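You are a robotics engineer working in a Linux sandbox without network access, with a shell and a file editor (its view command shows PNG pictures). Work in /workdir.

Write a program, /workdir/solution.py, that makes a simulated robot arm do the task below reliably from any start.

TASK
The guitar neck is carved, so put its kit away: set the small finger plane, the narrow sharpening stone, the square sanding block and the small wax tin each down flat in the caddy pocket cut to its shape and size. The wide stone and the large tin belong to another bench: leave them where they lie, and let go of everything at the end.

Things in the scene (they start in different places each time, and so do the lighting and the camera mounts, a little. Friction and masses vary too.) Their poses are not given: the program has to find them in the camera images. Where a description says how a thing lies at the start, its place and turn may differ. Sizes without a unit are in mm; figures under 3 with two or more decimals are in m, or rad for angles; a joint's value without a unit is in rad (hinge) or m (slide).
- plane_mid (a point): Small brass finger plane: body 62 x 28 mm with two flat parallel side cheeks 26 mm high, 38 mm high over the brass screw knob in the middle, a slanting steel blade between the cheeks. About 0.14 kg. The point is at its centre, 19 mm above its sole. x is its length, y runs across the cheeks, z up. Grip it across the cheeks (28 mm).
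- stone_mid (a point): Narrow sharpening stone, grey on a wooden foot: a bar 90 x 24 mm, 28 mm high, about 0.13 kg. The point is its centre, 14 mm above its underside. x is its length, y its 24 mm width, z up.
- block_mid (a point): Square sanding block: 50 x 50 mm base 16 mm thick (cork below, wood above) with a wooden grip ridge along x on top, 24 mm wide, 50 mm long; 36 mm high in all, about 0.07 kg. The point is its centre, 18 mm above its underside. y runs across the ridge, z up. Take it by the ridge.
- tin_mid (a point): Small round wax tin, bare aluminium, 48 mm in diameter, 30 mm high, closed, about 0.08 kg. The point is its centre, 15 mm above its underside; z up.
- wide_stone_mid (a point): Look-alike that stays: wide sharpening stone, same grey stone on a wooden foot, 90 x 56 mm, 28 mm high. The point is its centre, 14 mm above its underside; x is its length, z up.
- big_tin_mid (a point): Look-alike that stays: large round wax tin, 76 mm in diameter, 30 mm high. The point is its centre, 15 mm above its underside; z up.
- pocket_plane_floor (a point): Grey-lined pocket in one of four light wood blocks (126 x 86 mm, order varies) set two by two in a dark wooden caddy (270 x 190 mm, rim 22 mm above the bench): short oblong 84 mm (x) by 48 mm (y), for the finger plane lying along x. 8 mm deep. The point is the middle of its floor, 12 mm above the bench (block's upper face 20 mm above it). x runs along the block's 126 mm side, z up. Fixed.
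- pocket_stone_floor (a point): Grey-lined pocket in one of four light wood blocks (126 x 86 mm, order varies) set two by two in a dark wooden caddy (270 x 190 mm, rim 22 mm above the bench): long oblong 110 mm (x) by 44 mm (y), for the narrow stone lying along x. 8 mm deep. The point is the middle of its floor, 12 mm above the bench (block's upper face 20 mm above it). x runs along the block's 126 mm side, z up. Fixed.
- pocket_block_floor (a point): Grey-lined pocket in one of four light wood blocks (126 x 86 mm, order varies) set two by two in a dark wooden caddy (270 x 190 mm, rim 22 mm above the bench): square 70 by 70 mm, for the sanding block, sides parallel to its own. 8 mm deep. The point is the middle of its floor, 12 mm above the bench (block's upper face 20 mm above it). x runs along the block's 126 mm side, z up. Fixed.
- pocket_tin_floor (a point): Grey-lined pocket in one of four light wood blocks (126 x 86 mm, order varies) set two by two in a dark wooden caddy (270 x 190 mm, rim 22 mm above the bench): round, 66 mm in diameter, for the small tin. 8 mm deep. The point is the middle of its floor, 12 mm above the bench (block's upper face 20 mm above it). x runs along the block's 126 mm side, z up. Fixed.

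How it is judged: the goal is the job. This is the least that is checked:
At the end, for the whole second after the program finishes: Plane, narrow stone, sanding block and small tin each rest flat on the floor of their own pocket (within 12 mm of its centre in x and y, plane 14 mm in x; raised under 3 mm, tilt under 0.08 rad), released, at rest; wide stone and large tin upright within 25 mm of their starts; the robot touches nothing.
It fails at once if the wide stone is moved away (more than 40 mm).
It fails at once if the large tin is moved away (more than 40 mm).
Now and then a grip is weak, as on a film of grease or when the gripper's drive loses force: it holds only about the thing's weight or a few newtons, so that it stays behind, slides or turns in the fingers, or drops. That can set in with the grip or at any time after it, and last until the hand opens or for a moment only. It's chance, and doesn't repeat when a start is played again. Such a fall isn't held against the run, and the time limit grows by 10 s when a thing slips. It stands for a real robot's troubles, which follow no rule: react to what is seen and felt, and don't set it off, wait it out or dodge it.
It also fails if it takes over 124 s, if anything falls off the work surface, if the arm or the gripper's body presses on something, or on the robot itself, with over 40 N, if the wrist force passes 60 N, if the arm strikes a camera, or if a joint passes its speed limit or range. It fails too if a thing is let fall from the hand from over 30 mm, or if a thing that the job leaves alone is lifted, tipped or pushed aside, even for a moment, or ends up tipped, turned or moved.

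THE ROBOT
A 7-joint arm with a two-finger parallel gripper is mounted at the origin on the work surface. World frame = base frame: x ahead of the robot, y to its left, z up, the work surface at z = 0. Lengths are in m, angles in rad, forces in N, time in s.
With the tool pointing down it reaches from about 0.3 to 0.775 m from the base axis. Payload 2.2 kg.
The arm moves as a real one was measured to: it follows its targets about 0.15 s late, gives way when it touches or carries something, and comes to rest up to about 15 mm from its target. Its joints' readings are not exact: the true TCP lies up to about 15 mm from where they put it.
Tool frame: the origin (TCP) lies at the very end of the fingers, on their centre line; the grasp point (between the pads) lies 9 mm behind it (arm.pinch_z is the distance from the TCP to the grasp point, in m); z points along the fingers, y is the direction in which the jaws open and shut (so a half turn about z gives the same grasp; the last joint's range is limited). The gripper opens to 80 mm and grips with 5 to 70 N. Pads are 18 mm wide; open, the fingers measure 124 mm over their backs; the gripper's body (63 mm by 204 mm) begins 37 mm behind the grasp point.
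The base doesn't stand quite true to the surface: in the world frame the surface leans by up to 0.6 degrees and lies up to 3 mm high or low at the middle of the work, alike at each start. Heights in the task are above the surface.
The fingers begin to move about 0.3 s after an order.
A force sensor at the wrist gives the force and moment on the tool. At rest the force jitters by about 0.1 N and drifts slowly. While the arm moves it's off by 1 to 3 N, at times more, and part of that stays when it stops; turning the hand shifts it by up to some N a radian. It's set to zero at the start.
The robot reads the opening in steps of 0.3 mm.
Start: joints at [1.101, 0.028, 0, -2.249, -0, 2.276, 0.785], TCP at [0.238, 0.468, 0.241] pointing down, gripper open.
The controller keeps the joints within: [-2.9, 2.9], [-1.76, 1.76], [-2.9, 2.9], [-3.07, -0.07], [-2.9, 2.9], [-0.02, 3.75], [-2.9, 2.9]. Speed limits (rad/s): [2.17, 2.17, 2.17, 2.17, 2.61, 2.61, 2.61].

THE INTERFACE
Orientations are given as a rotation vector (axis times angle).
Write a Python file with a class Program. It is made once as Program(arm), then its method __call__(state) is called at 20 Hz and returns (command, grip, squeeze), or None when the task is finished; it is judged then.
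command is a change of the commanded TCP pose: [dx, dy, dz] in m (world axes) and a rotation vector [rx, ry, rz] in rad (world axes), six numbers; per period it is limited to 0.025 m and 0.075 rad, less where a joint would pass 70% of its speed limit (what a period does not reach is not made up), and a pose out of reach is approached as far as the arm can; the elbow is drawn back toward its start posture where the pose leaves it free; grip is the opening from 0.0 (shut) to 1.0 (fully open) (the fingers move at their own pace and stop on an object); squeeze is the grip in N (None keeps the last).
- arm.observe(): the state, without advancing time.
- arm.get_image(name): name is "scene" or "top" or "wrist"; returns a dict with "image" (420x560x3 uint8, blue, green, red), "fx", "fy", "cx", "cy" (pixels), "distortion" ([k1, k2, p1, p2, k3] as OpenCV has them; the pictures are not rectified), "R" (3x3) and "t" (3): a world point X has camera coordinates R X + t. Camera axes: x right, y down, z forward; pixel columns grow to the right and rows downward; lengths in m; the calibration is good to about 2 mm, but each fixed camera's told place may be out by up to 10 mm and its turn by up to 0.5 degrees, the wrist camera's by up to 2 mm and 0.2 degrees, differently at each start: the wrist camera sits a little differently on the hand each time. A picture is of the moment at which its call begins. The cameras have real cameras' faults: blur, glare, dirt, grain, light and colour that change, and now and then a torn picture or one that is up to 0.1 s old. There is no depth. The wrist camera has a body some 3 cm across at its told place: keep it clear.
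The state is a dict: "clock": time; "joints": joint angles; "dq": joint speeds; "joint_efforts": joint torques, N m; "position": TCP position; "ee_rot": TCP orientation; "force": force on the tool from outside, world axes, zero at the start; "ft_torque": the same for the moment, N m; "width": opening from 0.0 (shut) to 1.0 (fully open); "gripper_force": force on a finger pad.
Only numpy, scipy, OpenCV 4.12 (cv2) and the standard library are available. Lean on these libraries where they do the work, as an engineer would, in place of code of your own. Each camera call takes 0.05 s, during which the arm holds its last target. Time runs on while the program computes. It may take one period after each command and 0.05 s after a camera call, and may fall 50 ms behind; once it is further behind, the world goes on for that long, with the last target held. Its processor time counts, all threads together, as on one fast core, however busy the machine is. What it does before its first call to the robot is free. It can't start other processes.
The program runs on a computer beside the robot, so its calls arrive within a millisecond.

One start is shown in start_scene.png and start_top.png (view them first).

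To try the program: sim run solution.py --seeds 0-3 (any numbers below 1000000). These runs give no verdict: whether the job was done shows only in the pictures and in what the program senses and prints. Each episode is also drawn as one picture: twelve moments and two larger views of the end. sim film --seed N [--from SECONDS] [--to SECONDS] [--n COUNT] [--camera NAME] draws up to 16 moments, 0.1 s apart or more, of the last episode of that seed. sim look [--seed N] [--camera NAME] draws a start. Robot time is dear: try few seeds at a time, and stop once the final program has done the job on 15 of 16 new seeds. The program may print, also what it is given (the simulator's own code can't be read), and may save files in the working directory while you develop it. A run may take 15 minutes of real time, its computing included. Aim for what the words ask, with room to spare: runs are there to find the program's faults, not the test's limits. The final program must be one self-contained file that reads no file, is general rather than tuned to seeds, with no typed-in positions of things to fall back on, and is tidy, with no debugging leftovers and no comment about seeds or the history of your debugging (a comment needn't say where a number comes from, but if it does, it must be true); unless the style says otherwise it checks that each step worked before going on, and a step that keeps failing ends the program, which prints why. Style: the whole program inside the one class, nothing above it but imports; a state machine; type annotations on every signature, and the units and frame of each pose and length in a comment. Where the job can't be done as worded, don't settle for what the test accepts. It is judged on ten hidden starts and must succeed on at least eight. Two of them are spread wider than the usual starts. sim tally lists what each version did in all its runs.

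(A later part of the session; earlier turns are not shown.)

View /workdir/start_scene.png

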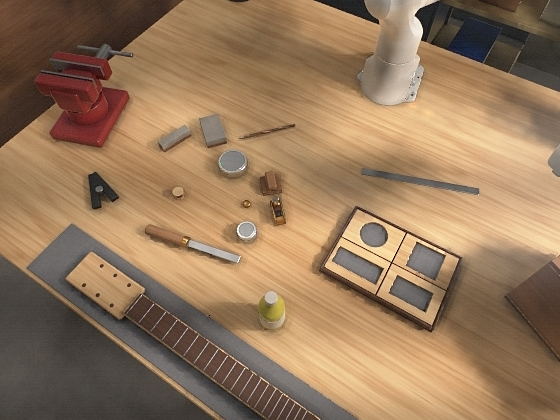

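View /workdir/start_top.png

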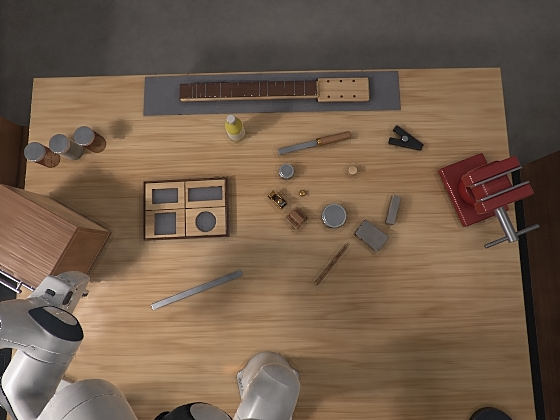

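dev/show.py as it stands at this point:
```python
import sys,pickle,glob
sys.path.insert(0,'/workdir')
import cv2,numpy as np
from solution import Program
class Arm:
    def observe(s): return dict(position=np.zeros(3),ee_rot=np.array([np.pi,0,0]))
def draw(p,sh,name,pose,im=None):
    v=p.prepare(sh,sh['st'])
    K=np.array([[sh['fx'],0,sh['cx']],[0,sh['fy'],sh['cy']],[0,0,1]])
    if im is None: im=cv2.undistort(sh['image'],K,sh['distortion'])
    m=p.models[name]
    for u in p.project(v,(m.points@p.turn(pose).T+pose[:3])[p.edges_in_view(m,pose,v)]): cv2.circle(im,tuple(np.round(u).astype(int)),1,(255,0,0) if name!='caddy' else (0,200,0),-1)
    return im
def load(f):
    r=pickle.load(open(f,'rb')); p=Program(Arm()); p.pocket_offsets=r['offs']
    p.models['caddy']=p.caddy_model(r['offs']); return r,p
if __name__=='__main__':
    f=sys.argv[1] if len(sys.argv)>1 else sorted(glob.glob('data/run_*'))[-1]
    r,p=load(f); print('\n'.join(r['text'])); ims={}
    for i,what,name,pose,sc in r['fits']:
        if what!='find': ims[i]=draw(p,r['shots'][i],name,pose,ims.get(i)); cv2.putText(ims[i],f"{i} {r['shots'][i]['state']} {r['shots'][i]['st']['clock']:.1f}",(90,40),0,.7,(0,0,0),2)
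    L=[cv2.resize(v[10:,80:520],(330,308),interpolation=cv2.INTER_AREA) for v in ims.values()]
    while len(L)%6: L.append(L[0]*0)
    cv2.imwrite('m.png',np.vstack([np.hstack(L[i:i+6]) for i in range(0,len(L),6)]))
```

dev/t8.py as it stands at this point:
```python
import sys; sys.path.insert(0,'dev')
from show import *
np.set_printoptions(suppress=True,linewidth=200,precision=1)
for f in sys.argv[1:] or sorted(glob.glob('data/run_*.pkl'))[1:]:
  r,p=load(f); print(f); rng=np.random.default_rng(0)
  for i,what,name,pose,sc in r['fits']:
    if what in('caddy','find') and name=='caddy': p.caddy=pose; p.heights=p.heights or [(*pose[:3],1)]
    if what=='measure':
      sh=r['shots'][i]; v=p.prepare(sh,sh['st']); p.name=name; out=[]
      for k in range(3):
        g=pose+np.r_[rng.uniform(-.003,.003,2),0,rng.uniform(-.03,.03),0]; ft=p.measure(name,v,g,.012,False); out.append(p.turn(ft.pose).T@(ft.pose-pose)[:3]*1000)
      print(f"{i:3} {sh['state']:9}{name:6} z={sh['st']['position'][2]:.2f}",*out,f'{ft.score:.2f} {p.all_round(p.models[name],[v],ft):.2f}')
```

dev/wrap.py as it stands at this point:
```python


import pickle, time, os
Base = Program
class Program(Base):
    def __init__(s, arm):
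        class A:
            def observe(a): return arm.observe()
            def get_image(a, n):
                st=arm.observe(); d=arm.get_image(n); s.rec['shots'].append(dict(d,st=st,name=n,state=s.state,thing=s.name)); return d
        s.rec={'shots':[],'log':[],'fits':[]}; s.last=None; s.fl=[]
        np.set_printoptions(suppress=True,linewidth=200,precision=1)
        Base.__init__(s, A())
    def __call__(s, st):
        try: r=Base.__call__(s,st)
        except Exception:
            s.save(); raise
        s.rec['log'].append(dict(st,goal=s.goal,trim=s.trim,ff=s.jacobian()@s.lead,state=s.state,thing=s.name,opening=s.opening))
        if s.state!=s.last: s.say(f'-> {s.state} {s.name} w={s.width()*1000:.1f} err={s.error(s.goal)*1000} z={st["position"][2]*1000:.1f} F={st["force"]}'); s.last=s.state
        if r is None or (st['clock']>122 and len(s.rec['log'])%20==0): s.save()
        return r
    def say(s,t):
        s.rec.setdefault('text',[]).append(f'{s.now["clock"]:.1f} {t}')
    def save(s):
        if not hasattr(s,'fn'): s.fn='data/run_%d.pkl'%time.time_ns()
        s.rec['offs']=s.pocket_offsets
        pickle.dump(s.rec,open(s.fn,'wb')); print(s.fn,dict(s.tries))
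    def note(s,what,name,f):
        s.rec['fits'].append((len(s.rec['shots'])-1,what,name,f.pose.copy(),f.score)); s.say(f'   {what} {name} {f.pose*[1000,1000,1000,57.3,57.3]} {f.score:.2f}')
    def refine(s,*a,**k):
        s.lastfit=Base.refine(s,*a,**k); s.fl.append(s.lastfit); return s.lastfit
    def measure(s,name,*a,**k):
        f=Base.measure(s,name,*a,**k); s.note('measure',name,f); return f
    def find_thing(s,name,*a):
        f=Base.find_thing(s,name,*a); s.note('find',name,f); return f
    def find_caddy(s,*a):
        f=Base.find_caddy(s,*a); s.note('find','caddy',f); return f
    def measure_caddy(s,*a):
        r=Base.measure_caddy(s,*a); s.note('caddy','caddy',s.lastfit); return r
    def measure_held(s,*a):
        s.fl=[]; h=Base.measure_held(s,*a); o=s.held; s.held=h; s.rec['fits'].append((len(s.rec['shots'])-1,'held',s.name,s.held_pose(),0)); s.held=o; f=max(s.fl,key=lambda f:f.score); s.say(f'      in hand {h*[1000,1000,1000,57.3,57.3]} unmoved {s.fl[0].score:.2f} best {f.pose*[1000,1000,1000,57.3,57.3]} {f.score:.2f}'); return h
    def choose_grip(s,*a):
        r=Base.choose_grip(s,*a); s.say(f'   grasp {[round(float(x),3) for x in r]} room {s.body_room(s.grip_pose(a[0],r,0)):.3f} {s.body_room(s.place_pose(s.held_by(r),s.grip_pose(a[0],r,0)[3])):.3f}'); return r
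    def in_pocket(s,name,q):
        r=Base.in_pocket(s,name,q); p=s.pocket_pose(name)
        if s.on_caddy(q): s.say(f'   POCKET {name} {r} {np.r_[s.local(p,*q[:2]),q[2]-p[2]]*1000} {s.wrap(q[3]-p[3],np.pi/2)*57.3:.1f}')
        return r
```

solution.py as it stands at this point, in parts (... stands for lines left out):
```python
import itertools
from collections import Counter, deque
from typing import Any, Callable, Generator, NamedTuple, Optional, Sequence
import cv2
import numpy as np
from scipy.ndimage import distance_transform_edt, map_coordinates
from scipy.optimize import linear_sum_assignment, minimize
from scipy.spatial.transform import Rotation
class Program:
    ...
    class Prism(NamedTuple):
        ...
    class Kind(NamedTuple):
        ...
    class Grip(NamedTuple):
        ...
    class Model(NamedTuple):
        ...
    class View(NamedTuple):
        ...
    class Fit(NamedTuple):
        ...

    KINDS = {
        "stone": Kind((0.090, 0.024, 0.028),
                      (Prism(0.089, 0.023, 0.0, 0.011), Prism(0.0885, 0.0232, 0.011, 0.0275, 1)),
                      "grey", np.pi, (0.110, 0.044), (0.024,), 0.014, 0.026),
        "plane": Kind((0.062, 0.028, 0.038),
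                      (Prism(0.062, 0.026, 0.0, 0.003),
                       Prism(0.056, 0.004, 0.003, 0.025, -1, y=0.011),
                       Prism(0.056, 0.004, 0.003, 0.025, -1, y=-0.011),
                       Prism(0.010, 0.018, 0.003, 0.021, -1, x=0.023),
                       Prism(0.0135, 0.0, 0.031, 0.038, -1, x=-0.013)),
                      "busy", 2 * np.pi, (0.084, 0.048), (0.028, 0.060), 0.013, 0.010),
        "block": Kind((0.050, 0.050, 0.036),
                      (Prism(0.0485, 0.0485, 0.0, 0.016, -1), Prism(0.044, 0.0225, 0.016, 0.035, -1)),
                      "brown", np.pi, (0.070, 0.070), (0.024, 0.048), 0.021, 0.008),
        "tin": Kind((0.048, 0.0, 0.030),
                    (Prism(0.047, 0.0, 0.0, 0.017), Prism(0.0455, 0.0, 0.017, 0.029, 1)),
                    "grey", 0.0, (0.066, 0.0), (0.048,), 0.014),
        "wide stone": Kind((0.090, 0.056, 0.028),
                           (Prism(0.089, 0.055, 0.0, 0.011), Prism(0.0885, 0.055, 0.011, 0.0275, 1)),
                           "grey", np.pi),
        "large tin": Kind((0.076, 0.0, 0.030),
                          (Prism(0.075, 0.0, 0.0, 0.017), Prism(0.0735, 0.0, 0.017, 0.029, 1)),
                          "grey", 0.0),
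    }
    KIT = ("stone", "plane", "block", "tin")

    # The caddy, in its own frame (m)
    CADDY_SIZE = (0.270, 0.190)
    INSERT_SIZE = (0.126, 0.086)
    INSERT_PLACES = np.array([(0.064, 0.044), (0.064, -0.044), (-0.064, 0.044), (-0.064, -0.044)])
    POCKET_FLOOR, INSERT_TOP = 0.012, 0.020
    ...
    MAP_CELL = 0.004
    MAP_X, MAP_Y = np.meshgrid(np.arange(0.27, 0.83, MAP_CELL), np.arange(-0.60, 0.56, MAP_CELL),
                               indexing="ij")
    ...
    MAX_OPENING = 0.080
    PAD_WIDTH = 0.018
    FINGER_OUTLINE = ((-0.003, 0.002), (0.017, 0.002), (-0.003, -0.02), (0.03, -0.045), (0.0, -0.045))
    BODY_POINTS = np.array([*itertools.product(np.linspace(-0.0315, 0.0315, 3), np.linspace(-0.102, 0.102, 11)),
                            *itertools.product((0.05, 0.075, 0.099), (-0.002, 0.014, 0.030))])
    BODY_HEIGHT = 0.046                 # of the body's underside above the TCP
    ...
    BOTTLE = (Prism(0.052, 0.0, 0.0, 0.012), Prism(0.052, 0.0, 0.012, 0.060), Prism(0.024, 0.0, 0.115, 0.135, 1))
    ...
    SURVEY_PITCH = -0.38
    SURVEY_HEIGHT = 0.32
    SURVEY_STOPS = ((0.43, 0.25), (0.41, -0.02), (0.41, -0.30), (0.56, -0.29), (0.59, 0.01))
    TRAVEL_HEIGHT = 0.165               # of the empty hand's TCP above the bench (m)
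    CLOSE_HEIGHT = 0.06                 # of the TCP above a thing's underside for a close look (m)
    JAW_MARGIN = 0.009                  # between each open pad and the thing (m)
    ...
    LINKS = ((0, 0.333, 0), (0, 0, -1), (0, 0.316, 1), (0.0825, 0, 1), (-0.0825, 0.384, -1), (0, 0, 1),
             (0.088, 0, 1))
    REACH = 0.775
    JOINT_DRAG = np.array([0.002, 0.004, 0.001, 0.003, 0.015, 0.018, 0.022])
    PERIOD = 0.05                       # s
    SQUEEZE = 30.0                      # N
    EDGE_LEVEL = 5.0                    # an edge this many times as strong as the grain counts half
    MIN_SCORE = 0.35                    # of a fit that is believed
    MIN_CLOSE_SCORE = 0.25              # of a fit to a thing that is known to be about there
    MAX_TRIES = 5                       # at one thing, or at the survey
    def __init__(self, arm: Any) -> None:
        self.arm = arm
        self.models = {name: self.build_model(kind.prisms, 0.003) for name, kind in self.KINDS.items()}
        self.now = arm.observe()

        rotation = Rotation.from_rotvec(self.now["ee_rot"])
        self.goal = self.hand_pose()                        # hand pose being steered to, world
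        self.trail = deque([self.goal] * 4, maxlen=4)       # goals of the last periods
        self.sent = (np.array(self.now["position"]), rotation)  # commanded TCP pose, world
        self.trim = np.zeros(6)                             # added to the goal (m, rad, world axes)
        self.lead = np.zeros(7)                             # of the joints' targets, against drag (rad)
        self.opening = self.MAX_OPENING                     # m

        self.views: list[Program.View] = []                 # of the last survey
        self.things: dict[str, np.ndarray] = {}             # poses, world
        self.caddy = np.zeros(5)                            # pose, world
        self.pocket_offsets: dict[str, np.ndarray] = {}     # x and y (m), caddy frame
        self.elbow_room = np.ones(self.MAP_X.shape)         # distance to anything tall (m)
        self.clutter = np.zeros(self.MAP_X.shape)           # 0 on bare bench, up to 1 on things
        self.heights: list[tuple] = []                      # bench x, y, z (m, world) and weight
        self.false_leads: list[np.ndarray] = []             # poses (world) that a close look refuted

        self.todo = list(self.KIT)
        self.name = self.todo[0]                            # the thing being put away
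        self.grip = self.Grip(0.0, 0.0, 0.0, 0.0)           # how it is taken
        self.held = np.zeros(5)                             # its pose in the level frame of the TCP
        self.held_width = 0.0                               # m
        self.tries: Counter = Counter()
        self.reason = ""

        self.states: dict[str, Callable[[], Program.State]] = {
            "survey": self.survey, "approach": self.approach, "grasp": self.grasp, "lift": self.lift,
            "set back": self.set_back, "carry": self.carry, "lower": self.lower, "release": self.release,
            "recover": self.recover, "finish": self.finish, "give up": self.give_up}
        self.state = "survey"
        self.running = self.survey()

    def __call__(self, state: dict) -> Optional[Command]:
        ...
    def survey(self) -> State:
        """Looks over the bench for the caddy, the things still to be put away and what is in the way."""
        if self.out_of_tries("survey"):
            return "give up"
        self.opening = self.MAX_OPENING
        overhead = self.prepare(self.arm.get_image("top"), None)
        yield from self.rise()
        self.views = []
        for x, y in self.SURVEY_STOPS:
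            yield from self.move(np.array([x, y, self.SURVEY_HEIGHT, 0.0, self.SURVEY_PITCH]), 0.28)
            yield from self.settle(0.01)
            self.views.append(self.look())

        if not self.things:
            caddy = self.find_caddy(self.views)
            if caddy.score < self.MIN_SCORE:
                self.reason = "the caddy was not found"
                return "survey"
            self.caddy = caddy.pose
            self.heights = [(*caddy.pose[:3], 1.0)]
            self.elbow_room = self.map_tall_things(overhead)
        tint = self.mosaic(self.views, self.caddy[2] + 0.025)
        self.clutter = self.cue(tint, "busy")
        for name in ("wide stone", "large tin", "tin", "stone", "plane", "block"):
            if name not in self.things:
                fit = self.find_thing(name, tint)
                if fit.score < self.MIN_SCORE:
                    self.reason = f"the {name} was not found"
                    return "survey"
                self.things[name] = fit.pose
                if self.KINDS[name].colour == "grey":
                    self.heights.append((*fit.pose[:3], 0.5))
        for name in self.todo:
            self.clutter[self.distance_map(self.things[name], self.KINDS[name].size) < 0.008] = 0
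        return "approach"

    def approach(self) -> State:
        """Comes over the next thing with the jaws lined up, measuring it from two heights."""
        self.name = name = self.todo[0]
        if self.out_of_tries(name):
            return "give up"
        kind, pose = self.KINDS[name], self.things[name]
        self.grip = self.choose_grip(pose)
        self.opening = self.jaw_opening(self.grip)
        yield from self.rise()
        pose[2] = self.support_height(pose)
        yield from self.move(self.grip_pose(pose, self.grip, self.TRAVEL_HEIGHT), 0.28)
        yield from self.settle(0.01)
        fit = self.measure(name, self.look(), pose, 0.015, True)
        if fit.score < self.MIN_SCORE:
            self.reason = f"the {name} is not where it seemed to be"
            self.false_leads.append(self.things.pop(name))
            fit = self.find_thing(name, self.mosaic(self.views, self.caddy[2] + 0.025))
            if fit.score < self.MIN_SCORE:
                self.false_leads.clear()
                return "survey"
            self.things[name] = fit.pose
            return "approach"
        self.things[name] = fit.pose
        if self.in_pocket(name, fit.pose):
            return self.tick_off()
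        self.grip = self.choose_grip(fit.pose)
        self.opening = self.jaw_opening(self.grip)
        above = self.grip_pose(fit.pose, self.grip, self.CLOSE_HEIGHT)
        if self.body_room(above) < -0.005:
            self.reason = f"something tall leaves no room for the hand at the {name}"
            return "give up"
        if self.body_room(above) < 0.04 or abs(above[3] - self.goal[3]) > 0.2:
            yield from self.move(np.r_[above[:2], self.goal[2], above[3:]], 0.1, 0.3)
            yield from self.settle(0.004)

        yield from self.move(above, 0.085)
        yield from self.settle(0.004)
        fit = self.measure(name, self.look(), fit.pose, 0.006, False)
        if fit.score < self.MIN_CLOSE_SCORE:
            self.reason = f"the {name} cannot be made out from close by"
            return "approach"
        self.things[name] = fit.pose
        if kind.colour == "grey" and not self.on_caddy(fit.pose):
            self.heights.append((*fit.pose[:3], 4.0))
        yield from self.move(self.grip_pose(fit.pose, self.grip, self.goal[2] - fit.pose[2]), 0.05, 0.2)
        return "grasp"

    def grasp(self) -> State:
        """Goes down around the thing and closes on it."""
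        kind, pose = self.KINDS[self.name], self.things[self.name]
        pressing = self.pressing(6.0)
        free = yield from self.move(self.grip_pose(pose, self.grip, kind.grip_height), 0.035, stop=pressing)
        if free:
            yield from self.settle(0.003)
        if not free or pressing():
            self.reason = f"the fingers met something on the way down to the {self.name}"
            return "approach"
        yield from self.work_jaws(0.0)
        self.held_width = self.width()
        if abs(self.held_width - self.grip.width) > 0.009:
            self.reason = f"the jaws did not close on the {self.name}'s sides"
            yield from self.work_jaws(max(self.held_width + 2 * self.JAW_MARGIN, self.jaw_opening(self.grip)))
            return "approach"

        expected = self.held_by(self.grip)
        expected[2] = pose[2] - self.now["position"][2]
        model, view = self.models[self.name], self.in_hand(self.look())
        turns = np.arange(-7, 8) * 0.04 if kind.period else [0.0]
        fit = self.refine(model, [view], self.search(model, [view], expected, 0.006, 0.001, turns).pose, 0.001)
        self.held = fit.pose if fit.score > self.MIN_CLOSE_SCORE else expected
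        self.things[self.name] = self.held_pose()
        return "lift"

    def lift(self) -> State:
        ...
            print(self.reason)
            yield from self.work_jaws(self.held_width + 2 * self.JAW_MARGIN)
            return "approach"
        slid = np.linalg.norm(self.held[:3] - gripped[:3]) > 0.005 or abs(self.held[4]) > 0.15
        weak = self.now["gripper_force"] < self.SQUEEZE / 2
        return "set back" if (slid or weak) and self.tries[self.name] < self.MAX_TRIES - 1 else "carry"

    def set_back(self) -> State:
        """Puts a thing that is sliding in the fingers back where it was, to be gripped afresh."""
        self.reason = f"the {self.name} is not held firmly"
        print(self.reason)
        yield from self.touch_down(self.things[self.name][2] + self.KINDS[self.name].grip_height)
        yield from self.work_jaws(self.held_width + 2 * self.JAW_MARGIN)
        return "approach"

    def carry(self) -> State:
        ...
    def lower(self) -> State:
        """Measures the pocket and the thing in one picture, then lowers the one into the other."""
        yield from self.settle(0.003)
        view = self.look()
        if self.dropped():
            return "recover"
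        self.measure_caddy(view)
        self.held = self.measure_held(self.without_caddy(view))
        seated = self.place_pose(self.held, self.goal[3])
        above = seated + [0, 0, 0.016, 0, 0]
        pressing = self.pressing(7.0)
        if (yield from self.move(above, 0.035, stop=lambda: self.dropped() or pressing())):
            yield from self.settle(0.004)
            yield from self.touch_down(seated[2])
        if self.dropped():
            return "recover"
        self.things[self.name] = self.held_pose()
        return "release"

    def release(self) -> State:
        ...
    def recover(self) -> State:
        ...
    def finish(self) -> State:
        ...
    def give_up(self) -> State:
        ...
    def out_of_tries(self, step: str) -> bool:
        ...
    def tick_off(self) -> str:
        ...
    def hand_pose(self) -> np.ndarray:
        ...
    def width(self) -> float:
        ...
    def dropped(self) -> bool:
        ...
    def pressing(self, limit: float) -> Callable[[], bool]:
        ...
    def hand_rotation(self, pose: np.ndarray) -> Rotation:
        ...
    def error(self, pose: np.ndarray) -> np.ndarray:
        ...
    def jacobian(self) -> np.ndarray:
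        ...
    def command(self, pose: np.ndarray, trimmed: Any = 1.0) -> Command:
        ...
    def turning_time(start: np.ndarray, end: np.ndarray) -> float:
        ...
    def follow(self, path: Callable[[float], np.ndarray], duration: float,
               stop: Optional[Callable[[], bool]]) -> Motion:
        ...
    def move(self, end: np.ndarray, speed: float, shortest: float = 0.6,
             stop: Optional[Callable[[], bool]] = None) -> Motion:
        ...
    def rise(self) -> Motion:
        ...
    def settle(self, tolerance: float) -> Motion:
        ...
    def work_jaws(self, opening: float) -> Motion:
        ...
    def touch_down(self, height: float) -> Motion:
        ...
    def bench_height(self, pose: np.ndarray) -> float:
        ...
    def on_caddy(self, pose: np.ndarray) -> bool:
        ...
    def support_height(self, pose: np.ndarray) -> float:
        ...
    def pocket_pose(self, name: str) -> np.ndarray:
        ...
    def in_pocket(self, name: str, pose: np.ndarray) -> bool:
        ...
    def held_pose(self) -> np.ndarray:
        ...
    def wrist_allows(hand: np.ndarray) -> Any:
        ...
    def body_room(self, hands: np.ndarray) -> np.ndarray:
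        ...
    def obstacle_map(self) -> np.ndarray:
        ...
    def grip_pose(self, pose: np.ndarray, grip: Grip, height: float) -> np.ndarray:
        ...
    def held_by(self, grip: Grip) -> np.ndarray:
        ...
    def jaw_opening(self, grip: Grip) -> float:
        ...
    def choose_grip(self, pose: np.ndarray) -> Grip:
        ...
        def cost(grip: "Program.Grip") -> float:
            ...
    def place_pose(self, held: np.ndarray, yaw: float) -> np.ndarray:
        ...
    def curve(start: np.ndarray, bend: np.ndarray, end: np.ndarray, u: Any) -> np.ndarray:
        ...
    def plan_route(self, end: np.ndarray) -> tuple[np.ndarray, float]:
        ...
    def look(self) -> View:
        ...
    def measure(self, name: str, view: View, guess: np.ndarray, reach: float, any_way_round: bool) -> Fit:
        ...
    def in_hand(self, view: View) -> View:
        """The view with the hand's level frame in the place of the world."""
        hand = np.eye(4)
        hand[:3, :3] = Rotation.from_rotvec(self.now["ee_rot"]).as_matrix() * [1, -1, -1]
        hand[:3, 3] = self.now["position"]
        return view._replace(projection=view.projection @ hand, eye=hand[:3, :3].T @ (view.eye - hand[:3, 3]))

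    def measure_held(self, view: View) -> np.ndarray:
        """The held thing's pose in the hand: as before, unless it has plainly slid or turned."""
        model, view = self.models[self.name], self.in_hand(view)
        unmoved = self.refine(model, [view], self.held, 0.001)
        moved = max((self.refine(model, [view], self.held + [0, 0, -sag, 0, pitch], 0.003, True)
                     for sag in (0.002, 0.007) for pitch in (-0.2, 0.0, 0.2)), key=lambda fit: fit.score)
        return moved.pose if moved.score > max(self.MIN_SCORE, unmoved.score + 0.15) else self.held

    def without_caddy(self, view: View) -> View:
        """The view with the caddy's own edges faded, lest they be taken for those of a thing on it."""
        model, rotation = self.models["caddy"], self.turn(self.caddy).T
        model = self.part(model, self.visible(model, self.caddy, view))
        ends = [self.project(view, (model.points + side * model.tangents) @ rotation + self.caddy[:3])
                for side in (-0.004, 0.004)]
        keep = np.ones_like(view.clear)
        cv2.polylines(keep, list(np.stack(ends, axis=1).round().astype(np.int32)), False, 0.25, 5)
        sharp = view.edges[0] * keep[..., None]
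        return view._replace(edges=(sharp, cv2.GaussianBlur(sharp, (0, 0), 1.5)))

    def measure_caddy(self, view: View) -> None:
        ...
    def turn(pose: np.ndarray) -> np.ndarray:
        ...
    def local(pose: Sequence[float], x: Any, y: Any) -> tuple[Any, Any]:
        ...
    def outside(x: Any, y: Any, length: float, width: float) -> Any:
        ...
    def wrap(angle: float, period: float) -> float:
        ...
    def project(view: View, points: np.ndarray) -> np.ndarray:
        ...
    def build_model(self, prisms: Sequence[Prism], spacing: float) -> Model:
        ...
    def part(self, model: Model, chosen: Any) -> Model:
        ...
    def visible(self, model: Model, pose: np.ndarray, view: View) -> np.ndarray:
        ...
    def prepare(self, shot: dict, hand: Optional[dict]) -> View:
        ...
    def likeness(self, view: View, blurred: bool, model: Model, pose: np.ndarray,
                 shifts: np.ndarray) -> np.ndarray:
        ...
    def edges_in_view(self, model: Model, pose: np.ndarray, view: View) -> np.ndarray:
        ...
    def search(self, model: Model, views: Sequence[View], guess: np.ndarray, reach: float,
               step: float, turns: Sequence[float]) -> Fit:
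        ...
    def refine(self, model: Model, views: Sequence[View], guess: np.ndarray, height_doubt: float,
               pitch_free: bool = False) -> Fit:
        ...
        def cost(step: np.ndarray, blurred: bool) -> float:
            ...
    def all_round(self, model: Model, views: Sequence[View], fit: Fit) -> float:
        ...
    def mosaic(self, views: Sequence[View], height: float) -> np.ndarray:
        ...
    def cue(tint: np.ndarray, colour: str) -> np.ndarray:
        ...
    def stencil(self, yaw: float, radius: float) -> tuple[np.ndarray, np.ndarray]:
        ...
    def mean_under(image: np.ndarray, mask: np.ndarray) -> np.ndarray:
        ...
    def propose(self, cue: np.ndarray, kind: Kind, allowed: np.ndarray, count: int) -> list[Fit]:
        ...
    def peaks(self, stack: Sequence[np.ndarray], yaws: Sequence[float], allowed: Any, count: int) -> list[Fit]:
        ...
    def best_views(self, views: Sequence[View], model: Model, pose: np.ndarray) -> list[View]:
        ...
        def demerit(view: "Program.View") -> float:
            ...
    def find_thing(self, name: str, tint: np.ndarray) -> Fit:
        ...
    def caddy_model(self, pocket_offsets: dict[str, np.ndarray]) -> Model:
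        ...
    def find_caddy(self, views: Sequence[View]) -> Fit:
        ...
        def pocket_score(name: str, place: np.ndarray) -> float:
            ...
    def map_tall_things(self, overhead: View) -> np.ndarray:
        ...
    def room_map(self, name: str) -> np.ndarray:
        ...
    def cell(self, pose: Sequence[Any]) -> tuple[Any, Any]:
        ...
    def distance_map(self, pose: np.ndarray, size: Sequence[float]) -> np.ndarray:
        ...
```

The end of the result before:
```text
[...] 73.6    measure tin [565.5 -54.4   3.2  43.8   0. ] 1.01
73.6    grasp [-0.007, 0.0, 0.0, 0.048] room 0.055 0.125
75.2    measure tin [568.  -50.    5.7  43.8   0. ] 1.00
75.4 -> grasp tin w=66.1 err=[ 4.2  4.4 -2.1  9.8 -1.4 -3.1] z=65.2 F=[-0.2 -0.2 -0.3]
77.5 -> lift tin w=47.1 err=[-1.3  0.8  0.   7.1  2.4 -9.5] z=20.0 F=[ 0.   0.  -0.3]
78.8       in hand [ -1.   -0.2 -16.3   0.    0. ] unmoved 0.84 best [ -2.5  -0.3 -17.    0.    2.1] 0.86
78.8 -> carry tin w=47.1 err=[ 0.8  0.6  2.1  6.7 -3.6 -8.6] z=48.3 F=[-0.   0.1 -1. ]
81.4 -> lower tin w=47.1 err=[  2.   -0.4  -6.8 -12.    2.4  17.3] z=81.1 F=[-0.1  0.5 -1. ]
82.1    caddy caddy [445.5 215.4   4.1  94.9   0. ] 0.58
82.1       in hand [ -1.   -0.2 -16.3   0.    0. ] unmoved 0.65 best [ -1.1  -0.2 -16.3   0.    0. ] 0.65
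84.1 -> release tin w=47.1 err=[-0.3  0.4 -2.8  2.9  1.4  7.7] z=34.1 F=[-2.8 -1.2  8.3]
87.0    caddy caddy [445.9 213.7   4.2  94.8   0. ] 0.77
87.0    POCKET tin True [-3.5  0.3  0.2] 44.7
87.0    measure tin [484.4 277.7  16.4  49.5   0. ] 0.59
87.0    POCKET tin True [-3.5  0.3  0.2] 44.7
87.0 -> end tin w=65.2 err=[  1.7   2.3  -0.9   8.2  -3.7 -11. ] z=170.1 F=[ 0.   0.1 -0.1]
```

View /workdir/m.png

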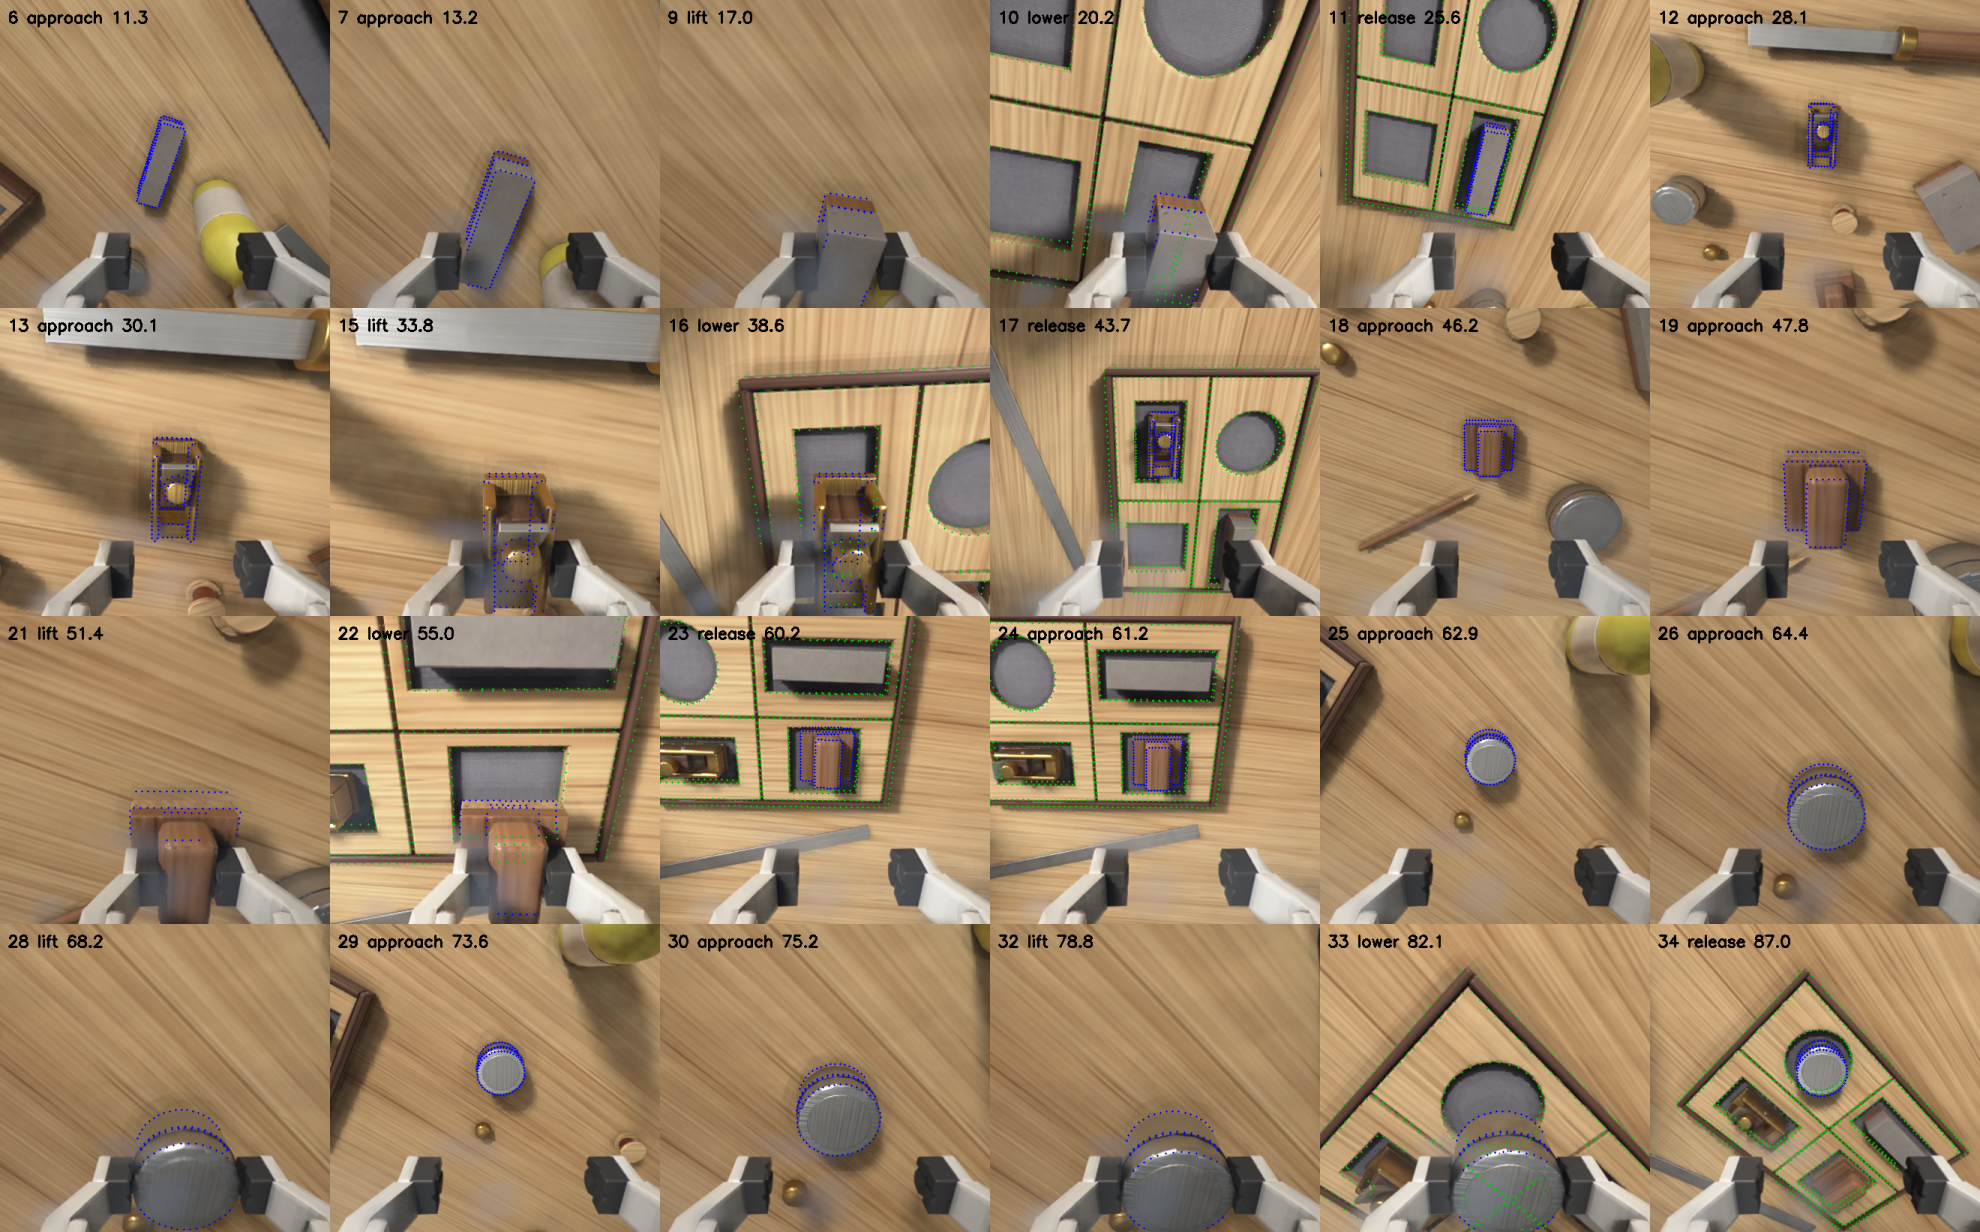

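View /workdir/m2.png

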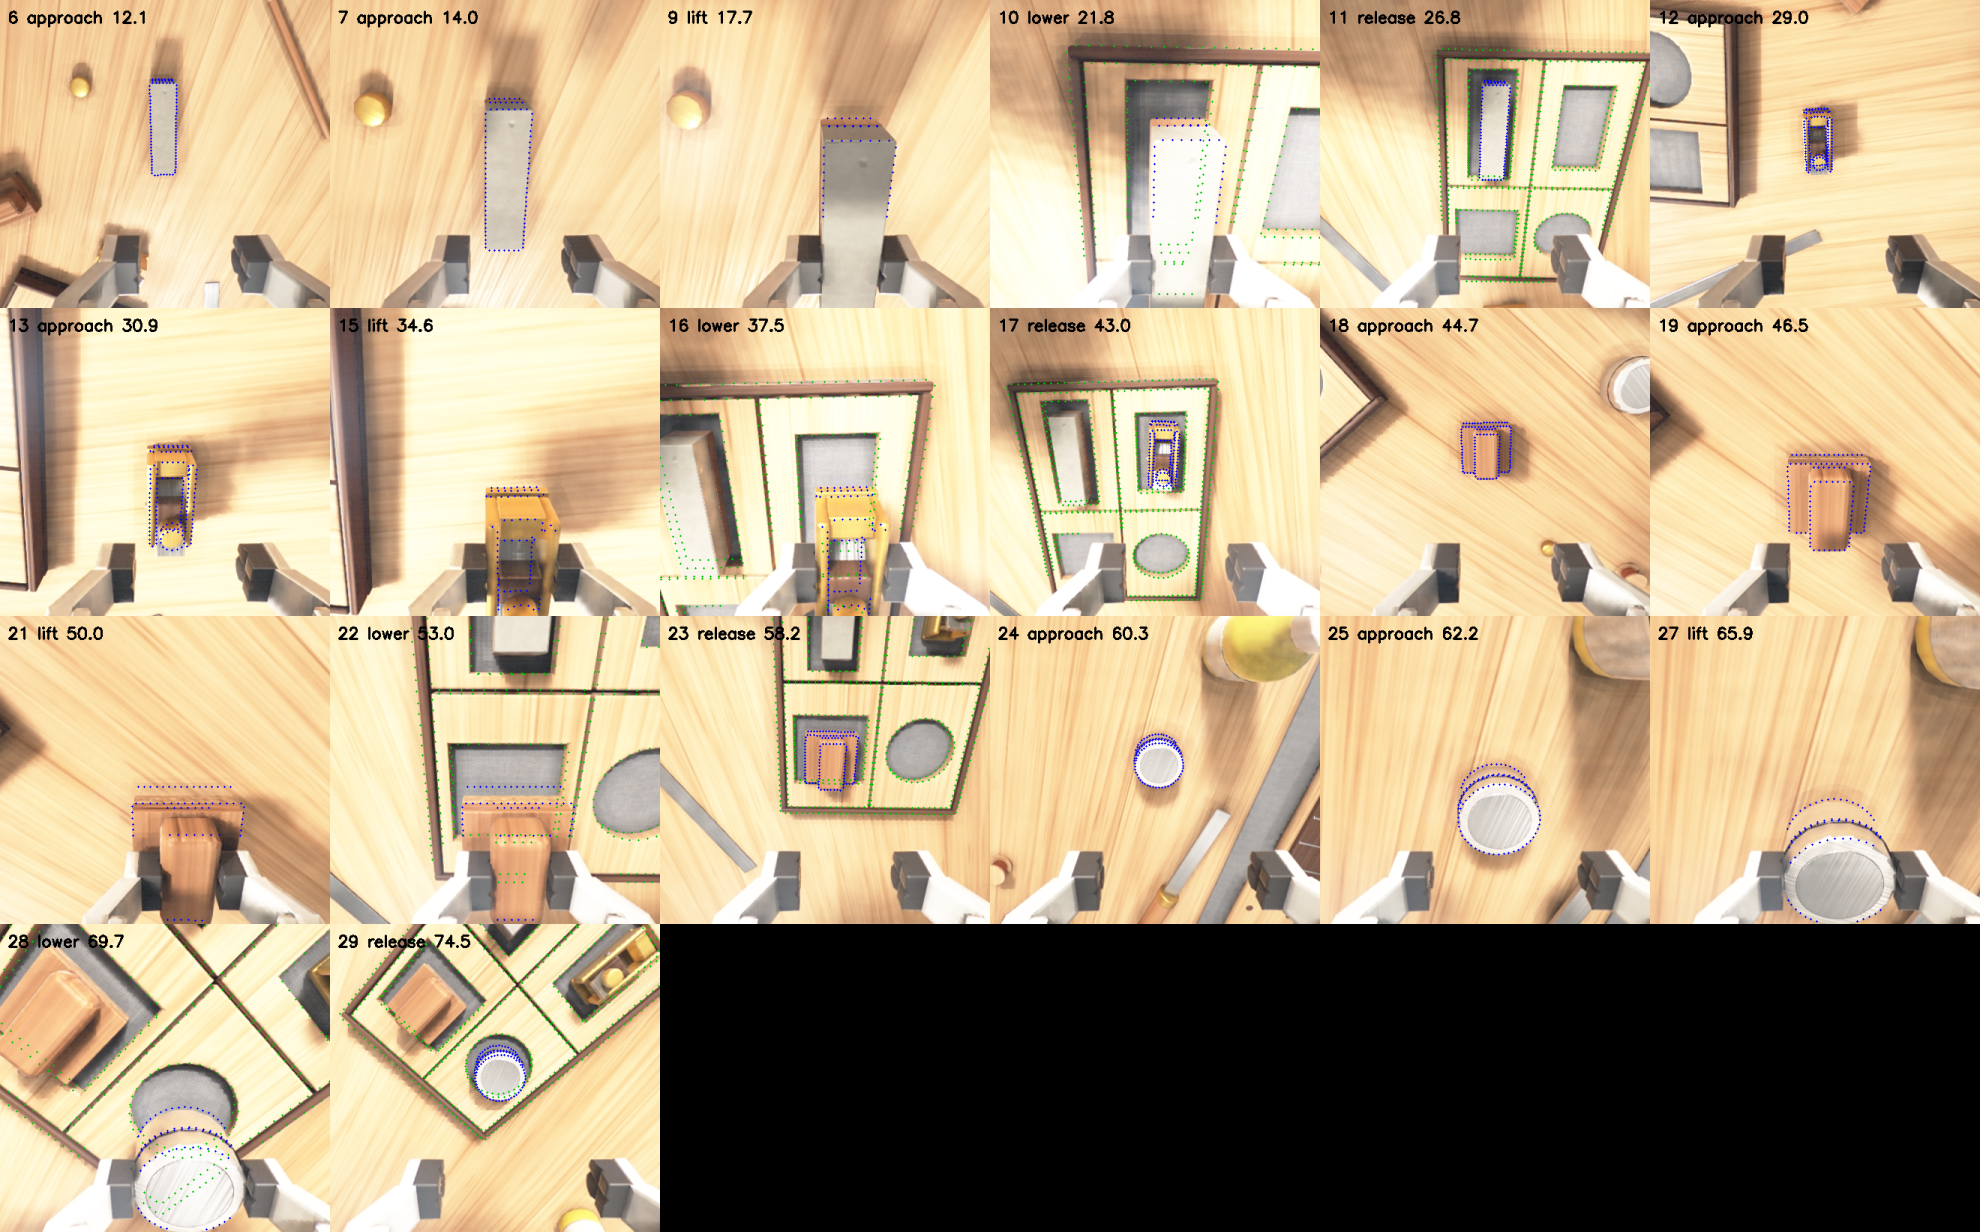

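```bash
cd /workdir; cat > dev/tune.py <<'E'
import sys; sys.path.insert(0,'dev')
from show import *
from multiprocessing import Pool
np.set_printoptions(suppress=True,linewidth=200,precision=1)
P=Program.Prism
def mk(name,v):
    v={k:x/1000 for k,x in v.items()}
    if name=='block': return (P(v['l'],v['w'],0,v['c']),P(v['l'],v['w'],v['c'],v['h'],-1),P(v['rl'],v['rw'],v['h'],v['rh'],-1))
    if name=='plane': return (P(v['l'],v['w'],0,v['s']),P(v['cl'],v['ct'],v['s'],v['ch'],-1,y=v['cy']),P(v['cl'],v['ct'],v['s'],v['ch'],-1,y=-v['cy']),P(v['fl'],v['fw'],v['s'],v['fh'],-1,x=v['fx']),P(v['kd'],0,v['kb'],v['kh'],-1,x=v['kx']))
    if name=='tin': return (P(v['d'],0,0,v['m']),P(v['ld'],0,v['m'],v['h'],1))
V={'block':dict(l=48.5,w=48.5,c=6.5,h=16,rl=44,rw=22.5,rh=35),'plane':dict(l=62,w=26,s=3,cl=56,ct=4,ch=25,cy=11,fl=10,fw=18,fh=21,fx=23,kd=13.5,kb=31,kh=38,kx=-13),'tin':dict(d=47,m=17,ld=45.5,h=29)}
def go(name):
    D=[]
    for f in sorted(glob.glob('data/run_*.pkl'))[1:]:
        r,p=load(f); H=[(*x[3][:3],1.) for x in r['fits'] if x[1]=='measure' and x[2]=='stone' and r['shots'][x[0]]['state']=='approach']+[(*x[3][:3],.3) for x in r['fits'] if x[1]=='caddy']; p.heights=H
        for i,what,n,pose,sc in r['fits']:
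            if what=='measure' and n==name and r['shots'][i]['state']=='approach' and pose[2]<.013:
                g=pose.copy(); g[2]=p.bench_height(g); D.append([p.prepare(r['shots'][i],r['shots'][i]['st']),g])
    v=V[name]
    def sc(v):
        m=p.build_model(mk(name,v),.0015); return np.mean([p.likeness(w,False,p.part(m,p.edges_in_view(m,g,w)),g,np.zeros((1,3)))[0] for w,g in D])
    for it in range(4):
        m=p.build_model(mk(name,v),.003)
        for d in D: d[1]=p.refine(m,[d[0]],p.search(m,[d[0]],d[1],.004,.001,[0]).pose,.0003).pose
        b=sc(v)
        for k in v:
            for dl in (1,-1,.5,-.5):
                u=dict(v); u[k]+=dl
                if k in('l','cl','fl','fw','w','ct','rl') and False: continue
                s=sc(u)
                if s>b+.002: b,v=s,u
        print(name,len(D),round(b,3),v,flush=True)
with Pool(3) as q: q.map(go,list(V))
E
cat > dev/t9.py <<'E'
import sys; sys.path.insert(0,'dev')
from show import *
for f in sorted(glob.glob('data/run_*.pkl'))[1:]:
  r,p=load(f); print(f); S=r['shots']
  for i,sh in enumerate(S):
    if sh['state'] not in('grasp','lift','lower'): continue
    p.now=sh['st']; p.name=sh['thing']; v=p.prepare(sh,sh['st']); h=p.in_hand(v); k=p.KINDS[p.name]
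    if sh['state']=='grasp':
      pose=[x[3] for x in r['fits'] if x[1]=='measure' and x[0]<i][-1]
      mask=np.zeros((420,560),np.uint8); cv2.fillConvexPoly(mask,cv2.convexHull(p.project(v,p.models[p.name].points@p.turn(pose).T+pose[:3]).astype(np.int32)),1); mask=(mask*v.clear)>0
      ref=np.maximum(0,-v.edges[1][...,0]); print('  ',p.name,end=' '); continue
    cur=np.maximum(0,-v.edges[1][...,0])
    c=[np.corrcoef(ref[mask],np.roll(cur,-d,0)[mask])[0,1] for d in range(-30,31)]
    print(f"| {sh['state']} gf {sh['st']['gripper_force']:.0f} c0 {c[30]:.2f} best {max(c):.2f} at {np.argmax(c)-30}",end='\n' if sh['state']=='lower' else ' ')
E
export OMP_NUM_THREADS=1 OPENBLAS_NUM_THREADS=1; python3 dev/tune.py; python3 dev/t9.py
```

```text
tin 18 1.044 {'d': 45.5, 'm': 15.5, 'ld': 46.5, 'h': 28.5}
plane 16 0.714 {'l': 62, 'w': 26, 's': 3, 'cl': 55, 'ct': 4, 'ch': 25, 'cy': 11, 'fl': 10, 'fw': 18, 'fh': 21, 'fx': 23, 'kd': 13.5, 'kb': 31, 'kh': 36.5, 'kx': -12.5}
tin 18 1.13 {'d': 44.0, 'm': 15.0, 'ld': 46.5, 'h': 28.5}
block 16 0.672 {'l': 48.5, 'w': 48.5, 'c': 6.5, 'h': 16, 'rl': 44, 'rw': 21.5, 'rh': 35}
tin 18 1.131 {'d': 44.0, 'm': 15.0, 'ld': 46.5, 'h': 28.5}
block 16 0.678 {'l': 48.5, 'w': 48.5, 'c': 6.5, 'h': 16, 'rl': 44, 'rw': 21.5, 'rh': 35}
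tin 18 1.133 {'d': 44.0, 'm': 15.0, 'ld': 46.5, 'h': 28.5}
plane 16 0.722 {'l': 62, 'w': 26, 's': 3, 'cl': 55, 'ct': 4, 'ch': 25, 'cy': 11, 'fl': 10, 'fw': 18, 'fh': 21, 'fx': 23, 'kd': 13.5, 'kb': 31, 'kh': 35.5, 'kx': -12.5}
block 16 0.681 {'l': 48.5, 'w': 48.5, 'c': 6.5, 'h': 16, 'rl': 44, 'rw': 21.5, 'rh': 35}
plane 16 0.724 {'l': 62, 'w': 26, 's': 3, 'cl': 55, 'ct': 4, 'ch': 25, 'cy': 11, 'fl': 10, 'fw': 18, 'fh': 21, 'fx': 23, 'kd': 13.5, 'kb': 31, 'kh': 35.5, 'kx': -12.5}
block 16 0.686 {'l': 48.5, 'w': 48.5, 'c': 6.5, 'h': 16, 'rl': 44, 'rw': 21.5, 'rh': 35}
plane 16 0.725 {'l': 62, 'w': 26, 's': 3, 'cl': 55, 'ct': 4, 'ch': 25, 'cy': 11, 'fl': 10, 'fw': 18, 'fh': 21, 'fx': 23, 'kd': 13.5, 'kb': 31, 'kh': 35.5, 'kx': -12.5}
data/run_1799221882369850263.pkl
   stone | lift gf 30 c0 0.95 best 0.95 at 0 | lower gf 30 c0 0.88 best 0.88 at 0
   plane | lift gf 30 c0 0.99 best 0.99 at 0 | lower gf 30 c0 0.97 best 0.97 at 0
   block | lift gf 30 c0 0.96 best 0.96 at 0 | lower gf 30 c0 0.71 best 0.71 at -1
   tin | lift gf 30 c0 0.92 best 0.92 at 0 | lower gf 30 c0 0.92 best 0.92 at 0
data/run_1799221987872656914.pkl
data/run_1799222046709049501.pkl
   stone    stone | lift gf 30 c0 0.98 best 0.98 at 0 | lower gf 30 c0 0.79 best 0.79 at 0
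   plane | lift gf 30 c0 0.97 best 0.97 at 0 | lower gf 30 c0 0.82 best 0.82 at 0
   block | lift gf 30 c0 0.97 best 0.97 at 0 | lower gf 30 c0 0.93 best 0.93 at 0
   tin | lift gf 30 c0 0.93 best 0.93 at 0 | lower gf 30 c0 0.88 best 0.88 at 0
data/run_1799222138712293025.pkl
   stone | lift gf 30 c0 0.88 best 0.88 at 0 | lower gf 30 c0 0.73 best 0.73 at 0
   plane | lift gf 30 c0 0.88 best 0.88 at 0 | lower gf 30 c0 0.65 best 0.65 at 0
   block | lift gf 26 c0 0.81 best 0.81 at 0 | lower gf 26 c0 0.57 best 0.57 at 1
   tin | lift gf 30 c0 0.95 best 0.95 at 0 | lower gf 30 c0 0.75 best 0.76 at -1
data/run_1799222142644364765.pkl
   stone | lift gf 30 c0 0.92 best 0.92 at 0 | lower gf 30 c0 0.60 best 0.60 at 0
   plane | lift gf 30 c0 0.99 best 0.99 at 0 | lower gf 30 c0 0.91 best 0.91 at 0
   block | lift gf 30 c0 0.96 best 0.96 at 0 | lower gf 30 c0 0.73 best 0.73 at -1
   tin | lift gf 30 c0 0.92 best 0.92 at 0 | lower gf 30 c0 0.89 best 0.89 at 0
data/run_1799222664751455076.pkl
   stone | lift gf 30 c0 0.97 best 0.97 at 0 | lower gf 30 c0 0.93 best 0.93 at 0
   plane | lift gf 30 c0 0.97 best 0.97 at 0 | lower gf 30 c0 0.95 best 0.95 at 0
   block | lift gf 30 c0 0.98 best 0.98 at 0 | lower gf 30 c0 0.97 best 0.97 at 0
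   tin | lift gf 30 c0 0.91 best 0.91 at 0 | lower gf 30 c0 0.83 best 0.83 at 0
data/run_1799222673323556583.pkl
   stone | lift gf 30 c0 0.92 best 0.92 at 0 | lower gf 30 c0 0.47 best 0.48 at -1
   plane | lift gf 30 c0 0.96 best 0.96 at 0 | lower gf 30 c0 0.88 best 0.88 at 0
   block | lift gf 30 c0 0.96 best 0.96 at 0 | lower gf 30 c0 0.76 best 0.77 at 1
   tin | lift gf 30 c0 0.92 best 0.92 at 0 | lower gf 30 c0 0.80 best 0.80 at 0
data/run_1799222687863541807.pkl
   stone    stone | lift gf 30 c0 0.94 best 0.94 at 0 | lower gf 30 c0 0.82 best 0.82 at 0
   plane | lift gf 30 c0 0.96 best 0.96 at 0 | lower gf 30 c0 0.85 best 0.85 at 0
   block | lift gf 30 c0 0.97 best 0.97 at 0 | lower gf 30 c0 0.85 best 0.86 at 1
   tin | lift gf 30 c0 0.88 best 0.88 at 0 | lower gf 30 c0 0.82 best 0.82 at 0
data/run_1799222691848727503.pkl
   stone | lift gf 26 c0 0.94 best 0.94 at 0 | lower gf 26 c0 0.76 best 0.76 at 0
   plane | lift gf 30 c0 0.96 best 0.96 at 0 | lower gf 30 c0 0.81 best 0.82 at -1
   block | lift gf 30 c0 0.95 best 0.95 at 0 | lower gf 30 c0 0.70 best 0.70 at 0
   tin | lift gf 30 c0 0.21 best 0.83 at -10    tin | lift gf 30 c0 0.93 best 0.93 at 0 | lower gf 30 c0 0.92 best 0.92 at 0
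```

```bash
cd /workdir; python3 - <<'E'
exec(open('dev/ed.py').read())
rep("(Prism(0.0485, 0.0485, 0.0, 0.016, -1), Prism(0.044, 0.0225, 0.016, 0.035, -1))","(Prism(0.0485, 0.0485, 0.0, 0.0065), Prism(0.0485, 0.0485, 0.0065, 0.016, -1),\n                       Prism(0.044, 0.022, 0.016, 0.035, -1))")
rep("Prism(0.047, 0.0, 0.0, 0.017), Prism(0.0455, 0.0, 0.017, 0.029, 1)","Prism(0.044, 0.0, 0.0, 0.015), Prism(0.0465, 0.0, 0.015, 0.0285, 1)")
rep("Prism(0.075, 0.0, 0.0, 0.017), Prism(0.0735, 0.0, 0.017, 0.029, 1)","Prism(0.072, 0.0, 0.0, 0.015), Prism(0.0745, 0.0, 0.015, 0.0285, 1)")
s=s.replace("Prism(0.056, 0.004","Prism(0.055, 0.004")
rep("0.031, 0.038, -1, x=-0.013","0.031, 0.036, -1, x=-0.0125")
between("        expected = self.held_by(self.grip)","    def set_back",'''        self.grip_view = self.in_hand(self.look())
        self.held = self.held_by(self.grip)
        along, _ = self.local(self.hand_pose(), *pose[:2])
        self.held[2] = pose[2] - self.now["position"][2]
        if self.grip.skew:
            model, views = self.models[self.name], [self.grip_view]
            turned = self.search(model, views, self.held, 0.006, 0.001, np.arange(-7, 8) * 0.04)
            self.held = self.refine(model, views, turned.pose, 0.001).pose
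        else:
            self.held[0] = along
        self.things[self.name] = self.held_pose()
        return "lift"

    def lift(self) -> State:
        """Lifts the thing clear and makes sure that it has come along and sits as it did."""
        if (yield from self.move(self.goal + [0, 0, 0.03, 0, 0], 0.04, stop=self.dropped)):
            yield from self.settle(0.006)
            slid = self.has_slid(self.look())
            if not self.dropped():
                firm = not slid and self.now["gripper_force"] > self.SQUEEZE / 2
                return "carry" if firm or self.tries[self.name] == self.MAX_TRIES else "set back"
        self.reason = f"the {self.name} slipped out as it was lifted"
        print(self.reason)
        yield from self.work_jaws(self.held_width + 2 * self.JAW_MARGIN)
        return "approach"

''')
rep("        self.held = self.measure_held(self.without_caddy(view))\n","""        if self.has_slid(view):
            print(f"the {self.name} has shifted in the fingers")
            self.held = self.measure_held(self.without_caddy(view))
""")
rep('''        self.held_width = 0.0 ''','''        self.grip_view: Optional[Program.View] = None       # of it as the jaws had just closed
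        self.held_width = 0.0 ''')
between("    def measure_held","    def without_caddy",'''    def has_slid(self, view: View) -> bool:
        """Whether the held thing's cross edges have moved in the picture since it was gripped."""
        outline = self.project(self.grip_view, self.models[self.name].points @ self.turn(self.held).T + self.held[:3])
        inside = cv2.fillConvexPoly(np.zeros_like(view.clear), cv2.convexHull(outline.astype(np.int32)), 1)
        rows, columns = np.nonzero(inside * self.grip_view.clear)
        before, after = (np.maximum(0, -each.edges[1][..., 0]) for each in (self.grip_view, view))
        shifts = np.arange(-30, 31)
        matches = [np.corrcoef(before[rows, columns], after.take(rows + shift, 0, mode="clip")
                               [np.arange(len(rows)), columns])[0, 1] for shift in shifts]
        return bool(abs(shifts[np.argmax(matches)]) > 4)

    def measure_held(self, view: View) -> np.ndarray:
        """The pose, in the hand's level frame, of a held thing that has slid or turned."""
        model, view = self.models[self.name], self.in_hand(view)
        fit = max((self.refine(model, [view], self.held + [0, 0, -sag, 0, pitch], 0.003, True)
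                   for sag in (0.002, 0.007) for pitch in (-0.2, 0.0, 0.2)), key=lambda fit: fit.score)
        if fit.score < self.MIN_SCORE:
            return self.held
        return self.held + np.clip(fit.pose - self.held, -0.012, 0.012) * [0.5, 0, 1, 0, 0]

'''.replace('''        matches = [np.corrcoef(before[rows, columns], after.take(rows + shift, 0, mode="clip")
                               [np.arange(len(rows)), columns])[0, 1] for shift in shifts]''','''        matches = [np.corrcoef(before[rows, columns], after[np.clip(rows + shift, 0, len(after) - 1), columns])[0, 1]
                   for shift in shifts]''').replace('''        if fit.score < self.MIN_SCORE:
            return self.held
        return self.held + np.clip(fit.pose - self.held, -0.012, 0.012) * [0.5, 0, 1, 0, 0]
''','''        return fit.pose if fit.score > self.MIN_SCORE else self.held
'''))
save()
w=open('/workdir/dev/wrap.py').read()
w=w.replace(" unmoved {s.fl[0].score:.2f}","")
open('/workdir/dev/wrap.py','w').write(w)
E
cat > dev/drop.py <<'E'

Logged = Program
class Program(Logged):
    done=None; n=0; k=0
    def __call__(s, st):
        r=Logged.__call__(s,st)
        if s.done is None: s.done={}; s.rng=np.random.default_rng(int(time.time_ns()%1e6))
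        if r is None: return r
        if s.state=='carry' and s.name not in s.done and s.name in DROP:
            if s.n==0: s.at=s.rng.uniform(.03,.3)
            s.n+=1
            if np.linalg.norm(s.goal[:2]-s.pocket_pose(s.name)[:2])<s.at+.03 and s.n>18: s.done[s.name]=1; s.k=2; s.n=0; s.say('TEST DROP')
        if s.k: s.k-=1; return r[0],(s.held_width+.006)/.08,r[2]
        return r
E
(cat solution.py dev/wrap.py; echo "DROP=('stone','plane','block','tin')"; cat dev/drop.py) > dev/dropper.py; sim run dev/dropper.py --seeds 8-9
```

```text
seed 8: ran (93.76 s, 3.46 s of it while the program computed)
  peaks (forces smoothed over 0.04 s; joint_speed as a share of its limit): {'wrist_N': 9.59, 'joint_speed': 0.54}
  printed:
    the stone was lost on the way to its pocket
    the plane was lost on the way to its pocket
    giving up: the fingers met something on the way down to the plane
    data/run_1799222891117784778.pkl {'survey': 1, 'stone': 2, 'plane': 6}
seed 9: ran (72.78 s, 2.12 s of it while the program computed)
  peaks (forces smoothed over 0.04 s; joint_speed as a share of its limit): {'wrist_N': 17.75, 'joint_speed': 0.57}
  printed:
    the stone was lost on the way to its pocket
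    the plane was lost on the way to its pocket
    giving up: the fingers met something on the way down to the plane
    data/run_1799222857005187217.pkl {'survey': 1, 'stone': 3, 'plane': 6}
seed 8 drawn, picture: /workdir/pics/film_24_8.png
seed 9 drawn, picture: /workdir/pics/film_24_9.png
2 run
```

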